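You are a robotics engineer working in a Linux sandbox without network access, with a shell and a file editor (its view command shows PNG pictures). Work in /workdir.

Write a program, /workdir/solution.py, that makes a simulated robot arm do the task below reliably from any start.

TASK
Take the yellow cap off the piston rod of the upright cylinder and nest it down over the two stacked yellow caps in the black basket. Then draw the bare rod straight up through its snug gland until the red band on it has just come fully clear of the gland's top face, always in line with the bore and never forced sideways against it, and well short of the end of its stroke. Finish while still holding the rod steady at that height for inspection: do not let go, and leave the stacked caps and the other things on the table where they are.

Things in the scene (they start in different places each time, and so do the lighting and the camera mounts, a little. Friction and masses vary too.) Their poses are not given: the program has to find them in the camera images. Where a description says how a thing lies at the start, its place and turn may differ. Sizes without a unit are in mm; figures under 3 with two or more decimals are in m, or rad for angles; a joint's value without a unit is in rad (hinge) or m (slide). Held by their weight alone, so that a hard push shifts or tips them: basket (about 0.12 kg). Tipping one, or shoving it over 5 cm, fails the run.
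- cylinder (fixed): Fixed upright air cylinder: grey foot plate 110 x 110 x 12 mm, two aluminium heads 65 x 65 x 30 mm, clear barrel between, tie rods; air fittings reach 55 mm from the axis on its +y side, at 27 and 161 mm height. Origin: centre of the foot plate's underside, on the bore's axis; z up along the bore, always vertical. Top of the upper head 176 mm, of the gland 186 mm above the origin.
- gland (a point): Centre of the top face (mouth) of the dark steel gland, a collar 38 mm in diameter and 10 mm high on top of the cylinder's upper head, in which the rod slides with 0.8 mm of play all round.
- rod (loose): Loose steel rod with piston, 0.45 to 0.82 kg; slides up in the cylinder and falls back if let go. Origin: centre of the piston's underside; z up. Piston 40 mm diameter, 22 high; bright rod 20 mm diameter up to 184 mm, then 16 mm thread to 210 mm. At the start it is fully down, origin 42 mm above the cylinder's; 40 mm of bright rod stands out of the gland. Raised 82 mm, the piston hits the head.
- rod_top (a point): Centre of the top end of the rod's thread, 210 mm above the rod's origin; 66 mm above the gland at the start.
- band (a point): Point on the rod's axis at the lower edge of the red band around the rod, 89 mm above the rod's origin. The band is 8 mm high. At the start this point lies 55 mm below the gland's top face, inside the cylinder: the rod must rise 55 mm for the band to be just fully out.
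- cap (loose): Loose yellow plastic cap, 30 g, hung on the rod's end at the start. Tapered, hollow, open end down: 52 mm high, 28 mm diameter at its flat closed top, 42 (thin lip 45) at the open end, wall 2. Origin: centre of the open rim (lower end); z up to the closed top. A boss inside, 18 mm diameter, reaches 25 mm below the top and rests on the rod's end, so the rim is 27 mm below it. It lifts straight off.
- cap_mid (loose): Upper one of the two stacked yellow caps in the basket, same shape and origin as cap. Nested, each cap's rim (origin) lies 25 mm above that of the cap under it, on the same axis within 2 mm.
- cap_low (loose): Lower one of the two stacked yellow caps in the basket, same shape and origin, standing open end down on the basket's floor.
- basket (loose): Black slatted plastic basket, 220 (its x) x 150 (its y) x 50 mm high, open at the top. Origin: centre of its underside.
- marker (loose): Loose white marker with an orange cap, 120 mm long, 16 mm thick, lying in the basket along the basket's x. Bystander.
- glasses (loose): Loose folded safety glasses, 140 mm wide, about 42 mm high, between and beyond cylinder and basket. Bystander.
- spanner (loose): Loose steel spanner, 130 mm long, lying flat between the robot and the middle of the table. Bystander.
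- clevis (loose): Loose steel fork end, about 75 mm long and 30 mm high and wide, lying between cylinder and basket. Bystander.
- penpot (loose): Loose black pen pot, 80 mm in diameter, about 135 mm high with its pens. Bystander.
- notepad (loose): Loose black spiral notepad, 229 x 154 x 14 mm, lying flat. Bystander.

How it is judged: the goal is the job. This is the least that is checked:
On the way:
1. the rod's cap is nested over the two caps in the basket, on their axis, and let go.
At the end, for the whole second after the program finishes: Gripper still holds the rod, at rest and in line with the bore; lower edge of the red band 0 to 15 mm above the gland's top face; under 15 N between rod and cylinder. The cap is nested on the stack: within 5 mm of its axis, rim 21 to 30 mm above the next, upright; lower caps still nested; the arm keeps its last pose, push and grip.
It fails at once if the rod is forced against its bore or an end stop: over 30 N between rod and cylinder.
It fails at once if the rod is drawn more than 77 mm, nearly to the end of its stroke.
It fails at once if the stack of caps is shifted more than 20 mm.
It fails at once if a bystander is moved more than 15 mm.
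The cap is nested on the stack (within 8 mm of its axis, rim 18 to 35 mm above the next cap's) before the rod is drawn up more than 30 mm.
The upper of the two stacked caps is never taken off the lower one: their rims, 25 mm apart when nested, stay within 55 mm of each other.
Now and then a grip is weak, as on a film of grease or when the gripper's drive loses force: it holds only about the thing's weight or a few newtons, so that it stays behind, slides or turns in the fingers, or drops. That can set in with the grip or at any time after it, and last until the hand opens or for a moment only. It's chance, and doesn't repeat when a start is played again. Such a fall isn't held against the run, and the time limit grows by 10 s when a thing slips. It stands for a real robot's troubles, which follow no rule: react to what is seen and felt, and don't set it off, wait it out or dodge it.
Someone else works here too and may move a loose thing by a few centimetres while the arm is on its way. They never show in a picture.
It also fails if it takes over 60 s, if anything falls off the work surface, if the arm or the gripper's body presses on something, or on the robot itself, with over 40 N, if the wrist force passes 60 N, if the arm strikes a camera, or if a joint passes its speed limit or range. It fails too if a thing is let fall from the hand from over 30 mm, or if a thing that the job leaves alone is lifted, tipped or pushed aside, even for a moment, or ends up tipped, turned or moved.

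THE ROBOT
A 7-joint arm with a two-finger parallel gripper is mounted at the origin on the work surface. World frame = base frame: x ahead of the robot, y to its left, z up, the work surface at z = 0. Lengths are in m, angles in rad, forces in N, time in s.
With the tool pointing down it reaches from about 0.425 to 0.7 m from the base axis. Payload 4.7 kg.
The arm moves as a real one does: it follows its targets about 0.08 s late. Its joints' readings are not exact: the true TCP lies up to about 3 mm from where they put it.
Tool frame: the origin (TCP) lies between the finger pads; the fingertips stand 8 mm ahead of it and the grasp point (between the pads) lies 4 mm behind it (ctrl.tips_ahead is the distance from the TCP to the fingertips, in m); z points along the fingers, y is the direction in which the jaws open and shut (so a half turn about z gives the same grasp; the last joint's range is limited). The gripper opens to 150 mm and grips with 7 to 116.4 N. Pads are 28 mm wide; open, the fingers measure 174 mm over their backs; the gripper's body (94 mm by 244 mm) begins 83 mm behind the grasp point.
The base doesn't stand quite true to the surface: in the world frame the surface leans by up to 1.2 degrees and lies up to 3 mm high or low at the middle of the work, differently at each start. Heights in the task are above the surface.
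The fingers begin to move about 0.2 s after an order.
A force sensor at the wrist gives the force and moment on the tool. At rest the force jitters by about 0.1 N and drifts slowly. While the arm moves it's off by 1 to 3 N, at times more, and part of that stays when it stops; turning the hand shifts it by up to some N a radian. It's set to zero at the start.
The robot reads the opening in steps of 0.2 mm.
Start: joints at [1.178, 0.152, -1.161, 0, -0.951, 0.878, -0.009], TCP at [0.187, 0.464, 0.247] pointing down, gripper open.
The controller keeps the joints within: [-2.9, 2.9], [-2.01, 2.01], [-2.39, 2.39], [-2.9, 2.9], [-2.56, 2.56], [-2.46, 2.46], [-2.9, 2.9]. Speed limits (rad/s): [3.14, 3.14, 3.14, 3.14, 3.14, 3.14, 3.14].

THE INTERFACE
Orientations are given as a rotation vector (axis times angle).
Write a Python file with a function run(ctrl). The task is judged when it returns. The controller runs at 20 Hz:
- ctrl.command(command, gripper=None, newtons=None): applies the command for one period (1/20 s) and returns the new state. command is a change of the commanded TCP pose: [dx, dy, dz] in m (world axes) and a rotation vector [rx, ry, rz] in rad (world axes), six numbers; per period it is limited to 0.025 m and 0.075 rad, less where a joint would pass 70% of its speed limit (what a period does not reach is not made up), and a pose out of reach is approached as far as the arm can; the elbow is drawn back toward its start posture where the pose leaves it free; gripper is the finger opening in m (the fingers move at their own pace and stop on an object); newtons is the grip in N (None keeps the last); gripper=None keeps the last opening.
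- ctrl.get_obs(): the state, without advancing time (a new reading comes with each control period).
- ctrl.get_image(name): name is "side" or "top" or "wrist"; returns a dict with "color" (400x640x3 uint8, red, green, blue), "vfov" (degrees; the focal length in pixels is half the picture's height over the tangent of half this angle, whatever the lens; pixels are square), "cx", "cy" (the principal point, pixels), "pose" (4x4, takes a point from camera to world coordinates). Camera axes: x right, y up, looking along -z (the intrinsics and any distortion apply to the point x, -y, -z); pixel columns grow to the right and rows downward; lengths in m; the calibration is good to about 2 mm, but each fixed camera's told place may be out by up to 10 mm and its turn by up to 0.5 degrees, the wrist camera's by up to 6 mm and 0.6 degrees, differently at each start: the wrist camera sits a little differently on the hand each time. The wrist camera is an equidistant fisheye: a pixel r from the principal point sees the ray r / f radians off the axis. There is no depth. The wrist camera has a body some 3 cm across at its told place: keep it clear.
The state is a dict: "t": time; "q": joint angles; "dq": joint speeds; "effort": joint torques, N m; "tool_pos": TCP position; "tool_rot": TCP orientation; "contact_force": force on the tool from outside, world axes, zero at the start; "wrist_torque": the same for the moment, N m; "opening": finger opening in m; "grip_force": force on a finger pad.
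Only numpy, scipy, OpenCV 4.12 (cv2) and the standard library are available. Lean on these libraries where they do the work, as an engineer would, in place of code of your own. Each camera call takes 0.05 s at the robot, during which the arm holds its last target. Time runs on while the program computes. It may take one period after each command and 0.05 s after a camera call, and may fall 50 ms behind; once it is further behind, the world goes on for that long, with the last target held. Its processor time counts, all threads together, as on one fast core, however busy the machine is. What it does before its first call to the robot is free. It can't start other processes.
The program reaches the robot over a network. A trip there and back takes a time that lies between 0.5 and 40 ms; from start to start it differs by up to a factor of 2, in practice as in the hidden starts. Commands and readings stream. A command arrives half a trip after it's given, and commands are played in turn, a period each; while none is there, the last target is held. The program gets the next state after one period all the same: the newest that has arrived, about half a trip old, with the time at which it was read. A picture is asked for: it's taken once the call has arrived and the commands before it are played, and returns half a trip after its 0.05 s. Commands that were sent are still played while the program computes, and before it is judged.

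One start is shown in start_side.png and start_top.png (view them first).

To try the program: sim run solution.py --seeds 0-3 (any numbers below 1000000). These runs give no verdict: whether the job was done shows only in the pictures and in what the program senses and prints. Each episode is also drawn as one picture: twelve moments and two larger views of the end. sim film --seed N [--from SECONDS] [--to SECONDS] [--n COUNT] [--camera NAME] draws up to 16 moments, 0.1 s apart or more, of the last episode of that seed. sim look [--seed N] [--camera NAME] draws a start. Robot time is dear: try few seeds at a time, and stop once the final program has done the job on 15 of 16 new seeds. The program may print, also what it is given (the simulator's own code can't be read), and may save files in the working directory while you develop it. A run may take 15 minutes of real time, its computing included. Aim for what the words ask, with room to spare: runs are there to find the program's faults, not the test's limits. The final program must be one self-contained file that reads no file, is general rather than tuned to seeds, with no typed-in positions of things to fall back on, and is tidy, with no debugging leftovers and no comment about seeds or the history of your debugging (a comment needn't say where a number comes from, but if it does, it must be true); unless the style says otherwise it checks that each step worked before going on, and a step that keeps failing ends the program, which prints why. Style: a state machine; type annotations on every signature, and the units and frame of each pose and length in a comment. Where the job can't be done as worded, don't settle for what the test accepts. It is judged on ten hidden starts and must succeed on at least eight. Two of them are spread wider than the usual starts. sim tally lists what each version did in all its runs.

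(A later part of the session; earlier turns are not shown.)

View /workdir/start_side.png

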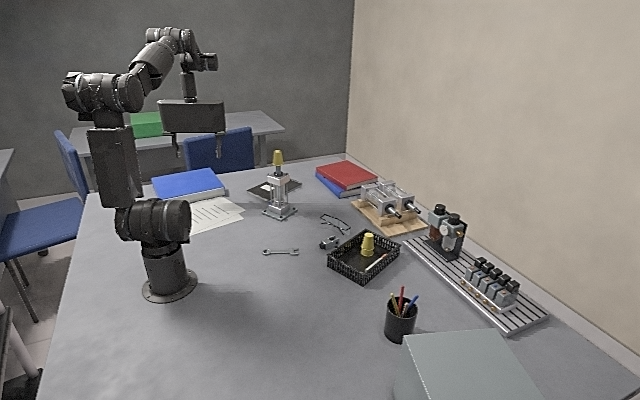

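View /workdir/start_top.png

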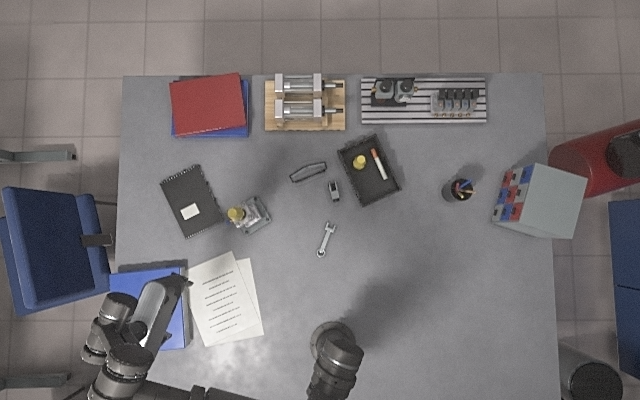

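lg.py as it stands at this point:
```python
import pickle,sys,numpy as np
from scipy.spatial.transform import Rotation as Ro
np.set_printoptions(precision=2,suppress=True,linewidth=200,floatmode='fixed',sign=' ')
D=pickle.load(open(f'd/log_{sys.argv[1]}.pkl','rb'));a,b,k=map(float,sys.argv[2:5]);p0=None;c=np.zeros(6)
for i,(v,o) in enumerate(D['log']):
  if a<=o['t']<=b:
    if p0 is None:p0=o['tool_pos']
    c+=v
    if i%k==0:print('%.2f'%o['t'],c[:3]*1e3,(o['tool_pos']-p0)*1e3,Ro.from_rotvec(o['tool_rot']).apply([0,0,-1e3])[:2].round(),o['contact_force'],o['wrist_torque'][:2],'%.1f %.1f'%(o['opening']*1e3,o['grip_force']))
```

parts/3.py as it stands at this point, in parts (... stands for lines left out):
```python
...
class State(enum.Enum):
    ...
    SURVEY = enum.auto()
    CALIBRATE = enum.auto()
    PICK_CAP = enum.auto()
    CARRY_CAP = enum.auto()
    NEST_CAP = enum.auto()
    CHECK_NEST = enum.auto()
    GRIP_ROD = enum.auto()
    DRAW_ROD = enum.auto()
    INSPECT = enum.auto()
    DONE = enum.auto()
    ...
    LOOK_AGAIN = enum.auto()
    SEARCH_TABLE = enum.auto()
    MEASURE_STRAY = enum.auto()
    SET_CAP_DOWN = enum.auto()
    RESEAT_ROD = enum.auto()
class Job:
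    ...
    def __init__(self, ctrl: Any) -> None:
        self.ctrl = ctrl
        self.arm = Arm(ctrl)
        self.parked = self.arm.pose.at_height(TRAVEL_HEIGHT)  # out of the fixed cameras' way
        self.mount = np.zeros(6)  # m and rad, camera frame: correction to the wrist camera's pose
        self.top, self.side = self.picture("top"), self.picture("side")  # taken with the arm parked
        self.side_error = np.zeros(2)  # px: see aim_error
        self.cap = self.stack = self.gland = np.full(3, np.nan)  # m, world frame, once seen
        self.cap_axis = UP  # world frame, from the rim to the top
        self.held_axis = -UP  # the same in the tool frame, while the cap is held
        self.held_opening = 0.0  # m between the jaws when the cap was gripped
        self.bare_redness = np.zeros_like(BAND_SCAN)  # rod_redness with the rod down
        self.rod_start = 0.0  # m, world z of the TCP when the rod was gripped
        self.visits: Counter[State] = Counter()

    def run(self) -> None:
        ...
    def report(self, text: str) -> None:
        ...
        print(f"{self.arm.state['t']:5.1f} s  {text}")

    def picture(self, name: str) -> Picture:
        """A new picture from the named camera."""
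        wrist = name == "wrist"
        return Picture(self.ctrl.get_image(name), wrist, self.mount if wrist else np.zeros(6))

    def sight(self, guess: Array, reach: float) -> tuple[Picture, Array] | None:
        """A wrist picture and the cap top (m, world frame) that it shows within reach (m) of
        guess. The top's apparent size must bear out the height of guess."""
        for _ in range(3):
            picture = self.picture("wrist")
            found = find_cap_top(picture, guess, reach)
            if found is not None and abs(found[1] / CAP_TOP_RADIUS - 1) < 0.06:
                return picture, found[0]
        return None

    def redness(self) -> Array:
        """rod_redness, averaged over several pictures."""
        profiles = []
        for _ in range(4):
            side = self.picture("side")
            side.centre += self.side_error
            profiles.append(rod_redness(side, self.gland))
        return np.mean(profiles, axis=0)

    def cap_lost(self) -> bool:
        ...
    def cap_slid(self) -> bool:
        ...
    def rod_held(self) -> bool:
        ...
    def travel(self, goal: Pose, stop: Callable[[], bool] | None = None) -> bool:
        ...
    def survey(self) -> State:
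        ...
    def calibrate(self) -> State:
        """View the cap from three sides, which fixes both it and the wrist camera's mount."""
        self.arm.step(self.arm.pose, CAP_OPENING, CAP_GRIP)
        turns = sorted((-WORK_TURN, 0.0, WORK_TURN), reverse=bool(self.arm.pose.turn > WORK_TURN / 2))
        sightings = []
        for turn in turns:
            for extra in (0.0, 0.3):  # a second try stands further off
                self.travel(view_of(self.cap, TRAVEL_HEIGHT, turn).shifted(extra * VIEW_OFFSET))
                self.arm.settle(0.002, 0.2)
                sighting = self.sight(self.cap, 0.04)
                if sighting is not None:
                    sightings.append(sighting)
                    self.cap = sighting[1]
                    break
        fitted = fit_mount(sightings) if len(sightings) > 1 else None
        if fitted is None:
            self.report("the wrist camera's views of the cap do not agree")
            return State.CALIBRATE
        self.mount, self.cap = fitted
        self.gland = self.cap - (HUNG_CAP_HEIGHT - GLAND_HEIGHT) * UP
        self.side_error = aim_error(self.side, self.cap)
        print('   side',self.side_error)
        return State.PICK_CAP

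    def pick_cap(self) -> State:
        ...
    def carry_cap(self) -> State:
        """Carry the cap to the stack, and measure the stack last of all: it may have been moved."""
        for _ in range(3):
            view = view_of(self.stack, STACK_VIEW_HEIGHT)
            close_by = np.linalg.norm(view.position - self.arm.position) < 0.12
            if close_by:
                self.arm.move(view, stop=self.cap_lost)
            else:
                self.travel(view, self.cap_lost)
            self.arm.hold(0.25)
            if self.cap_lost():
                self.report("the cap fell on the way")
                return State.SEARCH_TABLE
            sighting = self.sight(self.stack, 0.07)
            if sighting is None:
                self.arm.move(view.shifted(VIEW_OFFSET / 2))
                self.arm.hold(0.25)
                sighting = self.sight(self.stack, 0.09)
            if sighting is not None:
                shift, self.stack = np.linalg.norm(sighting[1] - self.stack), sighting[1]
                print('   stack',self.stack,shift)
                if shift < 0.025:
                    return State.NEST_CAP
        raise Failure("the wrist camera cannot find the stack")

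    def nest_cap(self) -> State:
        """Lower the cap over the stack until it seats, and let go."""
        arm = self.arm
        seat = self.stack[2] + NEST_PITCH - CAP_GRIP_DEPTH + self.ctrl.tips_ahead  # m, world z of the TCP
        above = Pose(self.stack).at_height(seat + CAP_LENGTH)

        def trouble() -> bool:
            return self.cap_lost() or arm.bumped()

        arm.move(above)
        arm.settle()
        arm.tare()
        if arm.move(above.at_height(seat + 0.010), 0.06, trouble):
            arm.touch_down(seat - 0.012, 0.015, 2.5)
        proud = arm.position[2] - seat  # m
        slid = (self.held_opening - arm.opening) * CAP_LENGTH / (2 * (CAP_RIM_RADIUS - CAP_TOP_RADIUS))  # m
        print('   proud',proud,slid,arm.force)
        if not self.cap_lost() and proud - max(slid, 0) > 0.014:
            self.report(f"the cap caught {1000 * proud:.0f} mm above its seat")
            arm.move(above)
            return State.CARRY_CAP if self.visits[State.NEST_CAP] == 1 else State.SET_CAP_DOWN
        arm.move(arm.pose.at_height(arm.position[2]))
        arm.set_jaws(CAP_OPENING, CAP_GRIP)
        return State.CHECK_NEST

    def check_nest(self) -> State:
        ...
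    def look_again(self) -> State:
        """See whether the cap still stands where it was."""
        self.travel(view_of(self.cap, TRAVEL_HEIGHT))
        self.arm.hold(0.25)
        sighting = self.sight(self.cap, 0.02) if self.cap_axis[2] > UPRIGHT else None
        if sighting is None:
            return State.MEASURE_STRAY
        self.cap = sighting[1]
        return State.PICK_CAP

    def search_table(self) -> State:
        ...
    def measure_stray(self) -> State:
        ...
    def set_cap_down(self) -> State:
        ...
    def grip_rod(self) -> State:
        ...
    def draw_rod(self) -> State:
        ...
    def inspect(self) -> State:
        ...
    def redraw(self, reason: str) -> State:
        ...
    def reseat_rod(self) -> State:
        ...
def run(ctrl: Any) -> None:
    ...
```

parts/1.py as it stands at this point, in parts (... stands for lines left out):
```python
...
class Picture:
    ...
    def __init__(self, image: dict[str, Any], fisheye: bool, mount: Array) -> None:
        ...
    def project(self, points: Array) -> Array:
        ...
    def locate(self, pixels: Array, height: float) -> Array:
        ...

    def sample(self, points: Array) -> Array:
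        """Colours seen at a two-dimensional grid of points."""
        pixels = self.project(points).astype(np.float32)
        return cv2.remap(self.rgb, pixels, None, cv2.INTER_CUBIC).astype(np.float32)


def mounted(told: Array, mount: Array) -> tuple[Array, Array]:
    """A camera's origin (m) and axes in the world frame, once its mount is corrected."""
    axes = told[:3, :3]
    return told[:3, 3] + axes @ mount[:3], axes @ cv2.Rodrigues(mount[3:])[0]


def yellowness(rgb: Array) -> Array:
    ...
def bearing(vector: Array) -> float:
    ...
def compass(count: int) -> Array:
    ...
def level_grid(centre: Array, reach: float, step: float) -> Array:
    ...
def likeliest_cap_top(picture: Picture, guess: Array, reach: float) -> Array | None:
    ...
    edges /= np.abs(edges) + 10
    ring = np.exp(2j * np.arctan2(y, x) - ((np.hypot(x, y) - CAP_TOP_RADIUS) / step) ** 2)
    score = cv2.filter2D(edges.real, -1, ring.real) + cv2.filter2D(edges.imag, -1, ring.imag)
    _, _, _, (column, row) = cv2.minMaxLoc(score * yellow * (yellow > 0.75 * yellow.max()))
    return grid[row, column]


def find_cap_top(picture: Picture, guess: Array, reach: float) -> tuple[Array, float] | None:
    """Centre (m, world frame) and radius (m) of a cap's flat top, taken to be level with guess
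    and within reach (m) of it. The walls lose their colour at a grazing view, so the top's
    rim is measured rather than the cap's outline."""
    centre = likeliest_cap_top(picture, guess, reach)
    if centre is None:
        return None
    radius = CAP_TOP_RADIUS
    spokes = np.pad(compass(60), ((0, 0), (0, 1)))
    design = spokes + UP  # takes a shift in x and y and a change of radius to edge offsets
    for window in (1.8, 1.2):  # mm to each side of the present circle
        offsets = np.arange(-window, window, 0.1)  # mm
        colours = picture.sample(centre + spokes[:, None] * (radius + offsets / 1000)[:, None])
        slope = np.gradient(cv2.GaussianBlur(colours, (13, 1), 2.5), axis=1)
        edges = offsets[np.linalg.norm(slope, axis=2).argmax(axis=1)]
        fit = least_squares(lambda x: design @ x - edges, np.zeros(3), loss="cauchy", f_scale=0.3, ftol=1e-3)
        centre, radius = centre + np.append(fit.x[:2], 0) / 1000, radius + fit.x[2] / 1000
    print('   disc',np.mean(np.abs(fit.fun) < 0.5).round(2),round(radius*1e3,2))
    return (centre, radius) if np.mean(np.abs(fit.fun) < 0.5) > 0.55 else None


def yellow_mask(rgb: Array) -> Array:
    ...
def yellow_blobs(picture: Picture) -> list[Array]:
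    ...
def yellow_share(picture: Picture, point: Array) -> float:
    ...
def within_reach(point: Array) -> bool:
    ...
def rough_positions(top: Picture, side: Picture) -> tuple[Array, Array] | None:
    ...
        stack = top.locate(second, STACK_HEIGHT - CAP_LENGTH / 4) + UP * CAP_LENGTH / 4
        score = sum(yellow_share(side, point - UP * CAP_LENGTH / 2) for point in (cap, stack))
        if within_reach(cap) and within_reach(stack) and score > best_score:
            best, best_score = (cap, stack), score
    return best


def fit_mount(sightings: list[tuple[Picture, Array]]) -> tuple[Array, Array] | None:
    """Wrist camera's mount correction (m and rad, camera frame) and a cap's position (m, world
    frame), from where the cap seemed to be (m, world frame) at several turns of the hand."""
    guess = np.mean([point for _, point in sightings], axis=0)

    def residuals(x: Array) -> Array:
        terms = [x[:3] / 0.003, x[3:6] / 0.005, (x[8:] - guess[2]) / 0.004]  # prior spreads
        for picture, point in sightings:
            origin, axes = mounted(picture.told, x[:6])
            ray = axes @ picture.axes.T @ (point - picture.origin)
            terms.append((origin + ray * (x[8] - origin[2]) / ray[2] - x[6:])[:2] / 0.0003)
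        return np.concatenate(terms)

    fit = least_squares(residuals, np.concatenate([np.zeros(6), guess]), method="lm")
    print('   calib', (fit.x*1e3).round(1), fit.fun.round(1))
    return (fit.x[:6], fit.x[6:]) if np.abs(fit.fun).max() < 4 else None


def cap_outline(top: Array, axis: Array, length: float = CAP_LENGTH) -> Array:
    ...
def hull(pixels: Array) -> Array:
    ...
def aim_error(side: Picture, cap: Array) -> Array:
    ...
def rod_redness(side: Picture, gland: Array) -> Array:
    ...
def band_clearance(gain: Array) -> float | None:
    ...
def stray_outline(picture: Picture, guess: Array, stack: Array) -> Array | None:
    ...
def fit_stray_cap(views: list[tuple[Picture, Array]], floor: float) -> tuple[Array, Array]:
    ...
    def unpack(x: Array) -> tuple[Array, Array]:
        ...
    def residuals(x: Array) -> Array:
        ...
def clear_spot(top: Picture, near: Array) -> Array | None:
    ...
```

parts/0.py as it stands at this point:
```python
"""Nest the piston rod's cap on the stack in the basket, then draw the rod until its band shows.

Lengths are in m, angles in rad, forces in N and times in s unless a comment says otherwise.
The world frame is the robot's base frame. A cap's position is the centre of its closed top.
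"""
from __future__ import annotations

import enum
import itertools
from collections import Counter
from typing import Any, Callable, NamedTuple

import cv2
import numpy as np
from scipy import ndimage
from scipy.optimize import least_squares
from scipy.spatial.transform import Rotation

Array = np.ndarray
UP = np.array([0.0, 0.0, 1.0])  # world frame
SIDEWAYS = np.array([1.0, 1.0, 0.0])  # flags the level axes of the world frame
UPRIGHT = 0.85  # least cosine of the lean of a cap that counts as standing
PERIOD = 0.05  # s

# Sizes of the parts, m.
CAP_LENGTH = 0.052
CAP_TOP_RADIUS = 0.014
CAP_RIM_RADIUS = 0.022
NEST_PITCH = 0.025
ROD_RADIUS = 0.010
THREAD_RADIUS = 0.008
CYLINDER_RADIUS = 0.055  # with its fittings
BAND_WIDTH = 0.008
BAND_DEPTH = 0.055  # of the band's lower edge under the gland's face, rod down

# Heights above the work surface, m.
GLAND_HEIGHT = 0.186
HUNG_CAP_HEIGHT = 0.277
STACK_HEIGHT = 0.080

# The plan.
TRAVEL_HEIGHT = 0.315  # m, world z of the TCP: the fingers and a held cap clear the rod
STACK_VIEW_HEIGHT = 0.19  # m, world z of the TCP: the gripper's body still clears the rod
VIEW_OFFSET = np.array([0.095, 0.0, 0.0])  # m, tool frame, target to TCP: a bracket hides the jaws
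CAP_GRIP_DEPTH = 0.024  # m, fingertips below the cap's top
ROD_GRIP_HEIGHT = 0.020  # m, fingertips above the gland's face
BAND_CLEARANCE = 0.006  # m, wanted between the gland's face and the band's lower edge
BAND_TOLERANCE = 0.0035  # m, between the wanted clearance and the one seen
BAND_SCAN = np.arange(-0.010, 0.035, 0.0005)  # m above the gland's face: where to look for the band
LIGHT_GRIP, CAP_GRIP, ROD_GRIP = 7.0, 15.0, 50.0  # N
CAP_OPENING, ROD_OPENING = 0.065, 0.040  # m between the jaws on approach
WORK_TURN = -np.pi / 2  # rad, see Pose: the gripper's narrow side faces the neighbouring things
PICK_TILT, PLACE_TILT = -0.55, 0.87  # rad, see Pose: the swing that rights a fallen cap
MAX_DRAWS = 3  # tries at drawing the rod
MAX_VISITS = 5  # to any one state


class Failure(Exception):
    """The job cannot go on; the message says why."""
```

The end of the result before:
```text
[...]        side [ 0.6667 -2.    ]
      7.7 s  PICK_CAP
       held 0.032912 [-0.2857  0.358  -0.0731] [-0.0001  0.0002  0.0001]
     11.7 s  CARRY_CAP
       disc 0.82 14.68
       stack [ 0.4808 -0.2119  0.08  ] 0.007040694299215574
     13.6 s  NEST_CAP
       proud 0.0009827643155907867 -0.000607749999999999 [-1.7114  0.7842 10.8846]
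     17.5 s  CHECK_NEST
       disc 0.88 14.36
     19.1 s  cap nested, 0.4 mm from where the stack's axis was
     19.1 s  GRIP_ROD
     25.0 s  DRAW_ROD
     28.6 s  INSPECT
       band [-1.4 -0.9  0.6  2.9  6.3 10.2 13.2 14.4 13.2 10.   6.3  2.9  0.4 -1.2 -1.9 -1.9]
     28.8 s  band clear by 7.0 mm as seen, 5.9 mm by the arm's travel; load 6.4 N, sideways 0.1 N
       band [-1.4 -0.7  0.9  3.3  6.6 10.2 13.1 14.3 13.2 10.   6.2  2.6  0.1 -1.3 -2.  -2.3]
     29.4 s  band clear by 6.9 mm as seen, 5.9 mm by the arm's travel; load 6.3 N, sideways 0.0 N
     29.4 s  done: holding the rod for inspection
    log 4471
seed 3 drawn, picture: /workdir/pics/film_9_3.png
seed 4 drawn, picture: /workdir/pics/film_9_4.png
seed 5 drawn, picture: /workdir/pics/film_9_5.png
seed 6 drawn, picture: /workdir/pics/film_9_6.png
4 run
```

```bash
cd /workdir; python3 lg.py 8156 28.2 31.2 3; python3 lg.py 6859 26 29 4; python3 - <<'E'
s=open('parts/3.py').read()
a=s.index('    def sight(');b=s.index('    def redness')
s=s[:a]+'''    def sight(self, guess: Array, reach: float) -> Sighting | None:
        """Look with the wrist camera for a cap's top within reach (m) of guess (m, world frame)."""
        for _ in range(3):
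            sighting = find_cap_top(self.picture("wrist"), guess, reach)
            if sighting is not None:
                return sighting
        return None

'''+s[b:]
s=s.replace('sighting[1]','sighting.centre')
s=s.replace('''                if shift < 0.025:
''','''                if shift < 0.025:
                    self.stack_radius = sighting.radius
''')
s=s.replace('''        self.bare_redness = np.zeros_like''','''        self.stack_radius = CAP_TOP_RADIUS  # m: apparent radius of the stack's top before nesting
        self.felt_seat = False  # whether the cap was still held when it met its seat
        self.bare_redness = np.zeros_like''')
s=s.replace('''        if arm.move(above.at_height(seat + 0.010), 0.06, trouble):
            arm.touch_down(seat - 0.012, 0.015, 2.5)
''','''        touched = not arm.move(above.at_height(seat + 0.012), 0.06, trouble) or arm.touch_down(seat - 0.018, 0.015, 2.5)
        self.felt_seat = touched and not self.cap_lost()
''').replace('if not self.cap_lost() and proud - max(slid, 0) > 0.014','if self.felt_seat and proud - max(slid, 0) > 0.017')
s=s.replace('''            offset = np.inf if sighting is None else np.linalg.norm((sighting.centre - self.stack)[:2])  # m
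            if offset < 0.008:
''','''            if sighting is None:
                continue
            offset = np.linalg.norm((sighting.centre - self.stack)[:2])  # m
            grown = sighting.radius > 0.96 * self.stack_radius  # the old top would look 8 % too small
            if offset < 0.008 and (grown or self.felt_seat):
''')
open('parts/3.py','w').write(s)
s=open('parts/1.py').read()
s=s.replace('''def find_cap_top(picture: Picture, guess: Array, reach: float) -> tuple[Array, float] | None:
    """Centre (m, world frame) and radius (m) of a cap's flat top, taken to be level with guess
    and within reach (m) of it. The walls lose their colour at a grazing view, so the top's
    rim is measured rather than the cap's outline."""''','''def find_cap_top(picture: Picture, guess: Array, reach: float) -> Sighting | None:
    """A cap's flat top, taken to be level with guess (m, world frame) and within reach (m) of it.
    The walls lose their colour at a grazing view, so the top's edge is measured, not the outline."""''')
s=s.replace('''    return (centre, radius) if np.mean(np.abs(fit.fun) < 0.5) > 0.55 else None''','''    plausible = np.mean(np.abs(fit.fun) < 0.5) > 0.55 and abs(radius / CAP_TOP_RADIUS - 1) < 0.11
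    return Sighting(picture, centre, radius) if plausible else None''')
s=s.replace('''def mounted(''','''class Sighting(NamedTuple):
    """A cap's top as one picture shows it, at an assumed height."""

    picture: Picture
    centre: Array  # m, world frame
    radius: float  # m


def mounted(''')
s=s.replace('list[tuple[Picture, Array]]) -> tuple[Array, Array] | None:\n    """Wrist','list[Sighting]) -> tuple[Array, Array] | None:\n    """Wrist').replace("from where the cap seemed to be (m, world frame) at several","from sightings of the cap at several").replace('[point for _, point in sightings]','[sighting.centre for sighting in sightings]').replace('for picture, point in sightings','for picture, point, _ in sightings')
open('parts/1.py','w').write(s)
E
sed -i 's/^STACK_HEIGHT = 0.080/STACK_HEIGHT = 0.082  # with an allowance for the basket'"'"'s floor/' parts/0.py
cat > fault.py <<'E'

_F={'t0':None,'done':False,'g':None}
def FAULT(o,g,n):
    if g is not None: _F['g']=g
    if _F['t0'] is None and o['grip_force']>10: _F['t0']=o['t']
    if _F['t0'] is not None and not _F['done']:
        dt=o['t']-_F['t0']
        if dt>DELAY+.25: _F['done']=True; return _F['g'],n
        if dt>DELAY: return 0.036,n
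    return g,n
E
(cat parts/?.py wrap.py fault.py; echo DELAY=1.75) > dev.py; sim run dev.py --seeds 7-9
```

```text
28.21 [ 0.00  0.00  0.00] [ 0.00  0.00  0.00] [ 1.00 -0.00] [-0.26 -0.60  0.81] [ 0.02  0.13] 19.6 10.5
28.36 [ 0.00  0.00  0.00] [ 0.00 -0.00  0.00] [ 1.00 -0.00] [-0.01 -0.63  0.74] [ 0.03  0.12] 19.4 20.3
28.51 [ 0.00  0.00  0.00] [ 0.02 -0.01  0.00] [ 1.00 -0.00] [-0.03 -0.79  0.66] [ 0.02  0.12] 19.3 30.3
28.66 [ 0.00  0.00  0.00] [ 0.01 -0.00  0.01] [ 1.00 -0.00] [ 0.11 -0.77  0.49] [ 0.03  0.13] 19.1 40.2
28.81 [ 0.00  0.00  0.00] [ 0.00 -0.00 -0.00] [ 1.00 -0.00] [-0.06 -0.67  0.77] [ 0.02  0.12] 19.1 40.7
28.96 [ 0.00  0.00  0.00] [ 0.02 -0.00 -0.00] [ 1.00 -0.00] [ 0.01 -0.64  0.63] [ 0.03  0.12] 19.1 40.7
29.11 [ 0.00  0.00  0.00] [ 0.02 -0.00  0.00] [ 1.00 -0.00] [-0.10 -0.79  0.48] [ 0.03  0.13] 19.1 40.7
29.26 [ 0.00  0.00  0.36] [ 0.09 -0.03 -0.00] [ 1.00  0.00] [-0.51 -0.70  1.03] [ 0.05  0.24] 19.1 40.7
29.41 [-0.00  0.00  1.45] [-0.02  0.01 -0.01] [ 1.00 -0.00] [ 0.29 -0.71  1.08] [-0.00  0.06] 19.1 40.7
29.56 [-0.00  0.00  3.22] [-0.07  0.01 -0.01] [ 1.00 -0.00] [ 0.77 -0.90  1.10] [-0.04 -0.07] 19.1 40.7
29.71 [-0.00  0.00  5.65] [-0.51  0.15  0.93] [ 2.00 -0.00] [ 0.09 -0.74 -4.18] [-0.02 -0.06] 19.1 40.7
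29.86 [-0.00  0.00  8.67] [-0.05  0.00  5.23] [ 1.00 -0.00] [ 0.41 -1.04 -3.39] [-0.02 -0.06] 18.7 40.7
30.01 [-0.00  0.00 12.21] [ 0.01  0.00  9.34] [ 0.00  0.00] [ 0.71 -0.73 -3.14] [-0.01 -0.00] 18.3 40.7
30.16 [-0.00  0.00 16.19] [-0.15  0.05 13.98] [ 0.00  0.00] [ 0.89 -1.14 -1.29] [ 0.00  0.01] 15.1 40.4
30.31 [-0.00  0.00 20.52] [-0.43  0.10 17.87] [ 1.00 -0.00] [ 0.38 -0.77 -3.31] [ 0.03  0.03] 15.1 40.7
30.46 [-0.00  0.00 20.21] [ 0.12 -0.04 22.57] [-1.00  1.00] [ 0.16 -0.42 -2.21] [ 0.00  0.10] 15.1 40.7
30.61 [-0.00  0.00 19.31] [ 0.29 -0.12 22.73] [-2.00  1.00] [ 0.29 -0.88  0.95] [-0.03  0.10] 15.0 50.0
30.76 [-0.00  0.00 19.31] [ 0.65 -0.19 22.71] [-2.00  1.00] [-0.46 -0.34  5.60] [ 0.04  0.29] 15.7 7.0
30.91 [-0.00  0.00 19.31] [ 1.10 -0.27 21.86] [-3.00  1.00] [ 0.70 -0.65 -0.57] [-0.01 -0.05] 21.9 0.0
31.06 [-0.00  0.00 19.31] [ 1.55 -0.42 21.65] [-3.00  1.00] [ 0.35 -0.79  0.22] [-0.02 -0.02] 38.9 0.0
26.06 [ 0.00  0.00  0.00] [ 0.08  0.04  0.27] [-2.00 -1.00] [ 0.55  1.48  2.96] [ 0.10  0.03] 25.1 0.0
26.26 [ 0.00  0.00  0.00] [ 0.36  0.16  0.46] [-2.00 -1.00] [ 0.42  1.23  3.97] [ 0.04  0.12] 20.8 0.4
26.46 [-0.04  0.00  0.30] [ 0.08  0.04  0.22] [-1.00 -0.00] [-0.64  1.03  5.32] [-0.01  0.28] 19.6 13.8
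26.66 [-0.04  0.00  0.45] [ 0.12  0.05  0.22] [-1.00 -0.00] [-0.34  1.15  5.33] [-0.02  0.31] 19.3 27.0
26.86 [-0.04  0.00  0.60] [ 0.06  0.04  0.22] [-0.00 -0.00] [-0.43  0.95  5.10] [-0.03  0.30] 19.1 40.2
27.06 [-0.04  0.00  0.70] [ 0.05  0.03  0.21] [-0.00 -0.00] [-0.73  1.13  5.13] [-0.03  0.33] 18.9 50.0
27.26 [-0.04  0.00  0.83] [ 0.08  0.02  0.24] [-0.00 -0.00] [-0.63  1.19  4.94] [-0.03  0.31] 18.9 50.0
27.46 [-0.04  0.00  1.23] [ 0.08  0.08  0.23] [-1.00  1.00] [-0.58  1.06  4.92] [-0.05  0.31] 18.9 50.0
27.66 [-0.06  0.00  2.85] [ 0.31  0.12  0.26] [-0.00  1.00] [-0.98  0.85  2.30] [-0.04  0.37] 18.9 50.0
27.86 [-0.08  0.00  5.68] [ 0.71  0.34  0.79] [-0.00  1.00] [ 0.17  1.06 -3.24] [ 0.04  0.18] 18.9 50.0
28.06 [-0.08  0.00  9.62] [ 0.65  0.30  5.88] [-1.00  0.00] [-0.12  1.77 -3.20] [ 0.08  0.09] 18.9 49.9
28.26 [-0.08  0.00 14.49] [  0.21   0.12  10.68] [-1.00  1.00] [ 0.11  1.21 -2.95] [ 0.07  0.04] 18.9 49.9
28.46 [-0.08  0.00 20.09] [-0.45 -0.16 15.84] [ 1.00  1.00] [ 0.66  1.46 -2.83] [ 0.07  0.02] 18.9 49.9
28.66 [-0.08  0.00 26.18] [-0.46 -0.16 21.74] [ 1.00  1.00] [ 0.03  1.10 -2.08] [ 0.08  0.07] 18.9 49.9
28.86 [-0.08  0.00 32.50] [  0.05   0.05  28.15] [-0.00  1.00] [ 0.70  1.91 -2.89] [ 0.07  0.05] 18.9 49.9
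seed 7: stopped at 60.00 s: out of time (60.0 s, 0.05 s of it while the program computed)
  peaks (forces smoothed over 0.04 s; joint_speed as a share of its limit): {'wrist_N': 16.83, 'joint_speed': 0.55}
  printed:
      0.0 s  SURVEY
      0.0 s  CALIBRATE
       disc 0.87 13.57
       disc 0.92 13.46
       disc 0.9 13.27
       calib [   0.9    1.3    0.2    0.9   -0.6   -0.5  470.6 -257.2  277. ] [ 0.3  0.4  0.1  0.2 -0.1 -0.1 -0.   0.6  0.2 -0.8  0.4  0.2 -0.6]
       side [-2.      0.1667]
      9.4 s  PICK_CAP
       held 0.031416 [ 0.0346 -0.2164 -0.5593] [-0.0001  0.0001 -0.0003]
     14.0 s  CARRY_CAP
     15.7 s  the cap fell on the way
     15.7 s  SEARCH_TABLE
     18.0 s  MEASURE_STRAY
       stray [np.float64(8.4), np.float64(47.0), np.float64(14.7), np.float64(55.0), np.float64(8.4), np.float64(57.3)]
        [0.492  0.0476 0.0065] [ 0.5112 -0.7857 -0.3485]
     20.9 s  PICK_CAP
       held 0.03553 [0.8073 0.0281 2.9663] [ 0.0006  0.0007 -0.0003]
     30.2 s  SET_CAP_DOWN
       spot [ 0.23 -0.41  0.  ] 1.3767378306064952 Pose(position=array([ 0.23, -0.41,  0.06]), turn=np.float64(1.5707963267948966), tilt=np.float64(-0.55))
     37.7 s  MEASURE_STRAY
       stray [np.float64(54.0), np.float64(66.6), np.float64(15.5), np.float64(6.8), np.float64(15.5), np.float64(71.4)]
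        [ 0.2119 -0.4182  0.003 ] [-0.8472 -0.4534 -0.2768]
     43.5 s  PICK_CAP
       held 0.03553 [ 0.6329  0.0787 -0.0458] [-0.0004 -0.0003  0.0004]
     52.7 s  SET_CAP_DOWN
       spot [ 0.23 -0.41  0.  ] 1.3012778528065845 Pose(position=array([ 0.23, -0.41,  0.06]), turn=np.float64(-1.5707963267948966), tilt=np.float64(0.87))
     59.7 s  MEASURE_STRAY
    log 9112
seed 8: ran (28.3 s, 0.05 s of it while the program computed)
  peaks (forces smoothed over 0.04 s; joint_speed as a share of its limit): {'wrist_N': 23.0, 'joint_speed': 0.7}
  printed:
      0.0 s  SURVEY
      0.0 s  CALIBRATE
       disc 0.87 13.66
       disc 0.88 13.61
       disc 0.92 13.67
       calib [  0.3   2.1  -0.3   1.2  -0.3   0.6 457.  281.4 277.9] [ 0.1  0.7 -0.1  0.2 -0.1  0.1  0.2  0.7  0.5 -1.2  0.1  0.5 -0.6]
       side [1.5    2.1667]
      7.7 s  PICK_CAP
       held 0.03179 [-0.0545 -0.2681 -0.0463] [-0.0002 -0.0004 -0.0001]
     11.8 s  CARRY_CAP
     13.5 s  the cap fell on the way
     13.5 s  SEARCH_TABLE
     16.4 s  MEASURE_STRAY
       disc 0.98 13.8
       disc 0.92 13.82
       stray [np.float64(53.1), np.float64(9.7), np.float64(41.3), np.float64(9.7), np.float64(53.1), np.float64(20.8)]
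        [ 0.6939 -0.127   0.0201] [-0.6191  0.7813  0.079 ]
     20.0 s  PICK_CAP
     27.0 s  stopped: the arm cannot reach [ 0.707 -0.143  0.063]
    log 3970
seed 9: stopped at 70.00 s: out of time (70.0 s)
  peaks (forces smoothed over 0.04 s; joint_speed as a share of its limit): {'wrist_N': 18.84, 'joint_speed': 0.56}
  printed:
      0.0 s  SURVEY
      0.0 s  CALIBRATE
       disc 0.85 13.68
       disc 0.88 13.7
       disc 0.73 13.81
       calib [  -3.    -0.3   -0.2   -0.1    2.     0.2  641.4 -230.6  277.2] [-1.  -0.1 -0.1 -0.   0.4  0.   0.   0.6 -0.2 -0.4  0.7 -0.2 -0.5]
       side [-3.3333  1.3333]
      9.8 s  PICK_CAP
       held 0.031977 [ 0.2036 -0.2873 -0.2413] [ 0.0006  0.0002 -0.0003]
     14.5 s  CARRY_CAP
     16.1 s  the cap fell on the way
     16.1 s  SEARCH_TABLE
     17.9 s  MEASURE_STRAY
       stray [np.float64(48.2), np.float64(121.7), np.float64(47.8), np.float64(18.9), np.float64(48.2), np.float64(53.8)]
        [0.3205 0.2324 0.0028] [-0.7578 -0.1589 -0.6328]
     20.1 s  PICK_CAP
       held 0.034595 [ 0.2175 -0.2433  0.2321] [-0.0001 -0.0001 -0.0006]
     26.5 s  SET_CAP_DOWN
       spot [ 0.39  -0.265  0.   ] 2.255989275627245 Pose(position=array([ 0.39 , -0.265,  0.06 ]), turn=np.float64(-1.5707963267948966), tilt=np.float64(0.0))
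     34.0 s  MEASURE_STRAY
       stray [np.float64(26.6), np.float64(28.5), np.float64(47.2), np.float64(61.9), np.float64(55.7), np.float64(26.6)]
        [ 0.3899 -0.2597 -0.0041] [ 0.2213  0.4648 -0.8573]
     37.0 s  PICK_CAP
       held 0.030107 [ 0.0202 -0.0739 -0.0335] [-0.0019 -0.0004 -0.0005]
     43.6 s  SET_CAP_DOWN
       spot [ 0.385 -0.27   0.   ] 2.0569455320509715 Pose(position=array([ 0.385, -0.27 ,  0.06 ]), turn=np.float64(-1.5707963267948966), tilt=0.87)
     48.7 s  MEASURE_STRAY
       stray [np.float64(41.6), np.float64(42.1), np.float64(20.8), np.float64(20.8), np.float64(41.9), np.float64(42.6)]
        [ 0.3893 -0.256   0.0512] [0.0343 0.0135 0.9993]
       disc 0.82 14.07
     53.4 s  PICK_CAP
       held 0.033098999999999996 [-0.1173 -0.3749  0.5791] [-0.0005  0.0003 -0.0004]
     59.0 s  CARRY_CAP
       disc 0.88 13.98
       stack [0.5009 0.0734 0.082 ] 0.01334783215959856
     62.3 s  NEST_CAP
       proud -0.006531591980065227 0.0 [-1.8382  0.2974 10.9452]
     66.7 s  CHECK_NEST
       disc 0.98 13.9
     68.3 s  cap nested, 1.7 mm from where the stack's axis was
     68.3 s  GRIP_ROD
    log 609
seed 7 drawn, picture: /workdir/pics/film_12_7.png
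seed 8 drawn, picture: /workdir/pics/film_12_8.png
seed 9 drawn, picture: /workdir/pics/film_12_9.png
3 run
```

```bash
cd /workdir; cat > an3.py <<'E'
import pickle,dev,cv2,numpy as np
I=[]
for f,L in (('9112',[(18,21,[.48,.07]),(37.7,43.6,[.23,-.41])]),('3970',[(16.4,20.1,[.7,-.14])]),('609',[(17.9,20.2,[.33,.23]),(34,37.1,[.39,-.26])])):
 D=pickle.load(open(f'd/log_{f}.pkl','rb'))
 for a,b,p in L:
  W=[im for n,im,o in D['im'] if n=='wrist' and a<o['t']<b]
  for im in (W[0],W[-1]):
    P=dev.Picture(im,True,np.zeros(6));g=np.r_[p,.02];c=P.project(g);ol=dev.stray_outline(P,g,np.array([.5,.4,.08]))
    J=im['color'].copy();cv2.polylines(J,[ol],True,(255,0,0))
    I.append(cv2.resize(cv2.getRectSubPix(J,(100,100),tuple(c.round()+.5))[...,::-1],(300,300),interpolation=0))
cv2.imwrite('d/m.png',np.vstack([np.hstack(I[i::2]) for i in (0,1)]))
E
python3 an3.py; python3 -c "
import pickle,numpy as np
np.set_printoptions(precision=2,suppress=True)
for f,a,b in (('3970',20,27),('9112',20,44)):
 D=pickle.load(open(f'd/log_{f}.pkl','rb'))
 for v,o in D['log'][::10]:
  if a<o['t']<b:print(round(o['t'],1),(o['tool_pos']*1e3).round(),o['q'],o['contact_force'])
"
```

View /workdir/d/m.png

View /workdir/pics/film_12_9.png

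```text
20.5 [636.   7. 317.] [ 0.    0.62 -0.46 -0.   -0.71  1.36  1.73] [-3.89  5.41  2.58]
21.0 [687. -94. 318.] [-0.14  0.91 -0.09 -0.   -0.41  1.74  1.  ] [-0.38  0.76  4.85]
21.5 [ 699. -141.  314.] [-0.2   1.03 -0.07 -0.01  0.31  2.33  0.73] [-3.04  1.27  5.72]
22.0 [ 703. -146.  183.] [-0.14  0.68 -1.1  -0.22  1.17  2.33  0.87] [0.48 1.98 0.28]
22.5 [ 710. -147.  134.] [-0.12  0.56 -1.41 -0.39  1.05  1.94  1.03] [3.33 3.46 9.08]
23.0 [ 709. -138.   70.] [-0.08  0.51 -1.61 -0.63  0.86  1.58  1.22] [0.45 2.08 1.57]
23.5 [ 706. -150.   73.] [-0.08  0.46 -1.61 -0.59  0.61  1.38  1.2 ] [0.51 1.92 2.31]
24.0 [ 704. -150.   61.] [-0.06  0.45 -1.61 -0.59  0.4   1.2   1.2 ] [-2.32  3.03  7.39]
24.5 [ 703. -150.   61.] [-0.04  0.43 -1.59 -0.57  0.22  1.05  1.19] [1.26 1.83 6.34]
25.0 [ 710. -137.   64.] [-0.01  0.43 -1.55 -0.56  0.07  0.93  1.2 ] [0.9  2.19 2.81]
25.5 [ 707. -144.   64.] [-0.    0.43 -1.53 -0.55 -0.07  0.83  1.19] [0.08 3.27 1.12]
26.0 [ 708. -138.   63.] [ 0.02  0.43 -1.5  -0.54 -0.17  0.76  1.18] [1.29 2.3  2.68]
26.5 [ 705. -149.   63.] [ 0.01  0.44 -1.48 -0.54 -0.25  0.69  1.18] [1.03 2.86 2.53]
20.1 [459. 208. 316.] [ 0.42  0.2  -0.95  0.   -0.95  1.05  1.85] [-6.27  1.94  4.49]
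20.6 [588. 227. 312.] [ 0.36  0.59 -0.5   0.   -0.76  1.3   1.79] [2.05 0.3  2.85]
21.2 [597. 225. 315.] [ 0.35  0.61 -0.47  0.   -0.73  1.33  1.79] [-0.11  0.37  3.05]
21.7 [590. 220. 316.] [ 0.35  0.58 -0.51  0.   -0.73  1.32  1.6 ] [-0.12 -0.15  4.17]
22.2 [579. 198. 317.] [ 0.32  0.51 -0.6   0.   -0.76  1.27  1.15] [0.42 1.05 3.72]
22.7 [562. 167. 317.] [ 0.28  0.43 -0.7   0.   -0.81  1.2   0.48] [ 1.21 -0.14  2.82]
23.2 [540. 135. 317.] [ 0.24  0.33 -0.81  0.   -0.85  1.14 -0.28] [0.89 2.12 3.55]
23.7 [517. 105. 317.] [ 0.19  0.25 -0.9   0.   -0.9   1.09 -1.01] [-0.21  0.07  3.54]
24.2 [497.  83. 318.] [ 0.16  0.18 -0.97  0.   -0.93  1.05 -1.6 ] [1.4  0.32 3.95]
24.7 [485.  71. 318.] [ 0.13  0.14 -1.01  0.   -0.95  1.03 -1.96] [-0.72  0.34  3.49]
25.2 [482.  63. 302.] [ 0.09  0.14 -1.05  0.03 -0.96  1.   -2.05] [-1.3   2.28  6.39]
25.7 [480.  55. 113.] [-0.18  0.4  -1.25  0.32 -0.91  0.89 -2.3 ] [2.02 0.81 1.44]
26.2 [481.  65.  67.] [-0.22  0.51 -1.25  0.38 -0.88  0.89 -2.37] [-0.44  0.38  2.59]
26.7 [481.  66.  68.] [-0.22  0.52 -1.25  0.38 -0.89  0.89 -2.37] [0.14 0.79 3.41]
27.2 [482.  65.  55.] [-0.22  0.53 -1.26  0.38 -0.88  0.87 -2.38] [-0.42  0.22  2.65]
27.7 [481.  65.  30.] [-0.22  0.56 -1.28  0.38 -0.87  0.84 -2.39] [0.21 0.56 3.07]
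28.2 [481.  65.  16.] [-0.22  0.57 -1.29  0.38 -0.86  0.82 -2.4 ] [-0.48  0.73  3.35]
28.7 [482.  65.  16.] [-0.22  0.57 -1.29  0.38 -0.86  0.82 -2.4 ] [0.22 0.89 4.68]
29.2 [482.  65.  15.] [-0.22  0.57 -1.3   0.38 -0.86  0.82 -2.4 ] [0.88 1.91 7.35]
29.7 [477.  65.  20.] [-0.22  0.57 -1.3   0.38 -0.87  0.82 -2.4 ] [-0.65  1.2   1.79]
30.2 [481.  64.  66.] [-0.22  0.52 -1.25  0.38 -0.9   0.87 -2.37] [0.45 0.81 3.43]
30.7 [478.  60. 170.] [-0.12  0.29 -1.21  0.26 -0.96  0.89 -2.21] [1.55 0.05 1.78]
31.2 [477.  68. 317.] [ 0.12  0.14 -1.01  0.02 -0.99  1.01 -2.02] [-0.56  1.55  4.57]
31.7 [480. -26. 318.] [-0.07  0.14 -1.01  0.01 -0.99  1.01 -1.95] [0.14 1.57 3.44]
32.2 [ 416. -231.  319.] [-0.52  0.12 -1.02  0.01 -0.99  1.   -1.78] [-0.07  2.07  2.33]
32.7 [ 277. -380.  319.] [-0.96  0.1  -1.04  0.01 -1.    1.   -1.63] [-1.85 -0.88  2.96]
33.2 [ 231. -408.  309.] [-1.08  0.09 -1.08  0.02 -1.    0.97 -1.59] [-0.64 -0.36  4.05]
33.7 [ 227. -408.  126.] [-1.43  0.17 -1.49  0.37 -0.94  0.7  -1.95] [0.1  0.59 1.88]
34.2 [ 229. -410.   62.] [-1.53  0.3  -1.56  0.48 -0.9   0.66 -2.12] [-0.73  0.18  3.49]
34.7 [ 230. -409.   57.] [-1.53  0.3  -1.57  0.49 -0.89  0.66 -2.12] [0.01 0.65 3.35]
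35.2 [ 230. -410.   42.] [-1.53  0.32 -1.58  0.49 -0.88  0.64 -2.14] [-0.45  0.19  2.87]
35.7 [ 229. -412.   26.] [-1.53  0.34 -1.6   0.49 -0.86  0.62 -2.15] [-0.23  0.49  3.02]
36.2 [ 230. -410.   12.] [-1.53  0.36 -1.61  0.49 -0.85  0.61 -2.17] [-0.42  0.34  3.54]
36.7 [ 230. -410.    5.] [-1.53  0.38 -1.61  0.5  -0.85  0.6  -2.18] [-0.16 -1.04 14.94]
37.2 [ 232. -413.    5.] [-1.53  0.38 -1.61  0.5  -0.84  0.6  -2.16] [ 2.4  -4.23  9.8 ]
37.7 [ 233. -408.   91.] [-1.53  0.27 -1.53  0.49 -0.92  0.7  -2.08] [0.69 0.47 6.52]
38.2 [ 224. -409.  187.] [-1.38  0.12 -1.38  0.32 -0.97  0.78 -1.83] [-0.13  3.57  5.41]
38.7 [ 232. -403.  317.] [-1.07  0.09 -1.06  0.02 -1.    0.99 -1.58] [0.98 0.39 5.31]
39.2 [ 235. -402.  315.] [-1.06  0.1  -1.05  0.01 -1.    1.   -1.4 ] [-0.07  1.04  4.13]
39.7 [ 255. -397.  315.] [-1.02  0.11 -1.04  0.01 -1.    1.   -0.92] [-1.22 -1.39  4.16]
40.2 [ 281. -386.  314.] [-0.96  0.13 -1.03  0.   -0.99  1.   -0.21] [-1.29  1.96  3.71]
40.7 [ 310. -372.  314.] [-0.89  0.15 -1.01  0.   -0.98  1.01  0.56] [-1.57 -0.3   3.07]
41.2 [ 336. -358.  314.] [-0.83  0.16 -0.99  0.   -0.98  1.02  1.25] [-0.62  0.95  3.41]
41.7 [ 352. -348.  314.] [-0.79  0.18 -0.97  0.   -0.97  1.03  1.71] [-0.32  0.56  3.34]
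42.2 [ 358. -347.  315.] [-0.78  0.18 -0.97 -0.   -0.96  1.03  1.85] [-0.49  0.39  3.47]
42.8 [ 376. -370.  316.] [-0.78  0.26 -0.89 -0.   -0.93  1.07  1.84] [-2.13  5.16  2.73]
43.3 [ 432. -472.  312.] [-0.84  0.62 -0.47 -0.   -0.74  1.31  1.79] [ 0.64 -1.34  2.06]
43.9 [ 428. -470.  316.] [-0.84  0.61 -0.47 -0.   -0.73  1.33  1.77] [0.05 0.   2.88]
```

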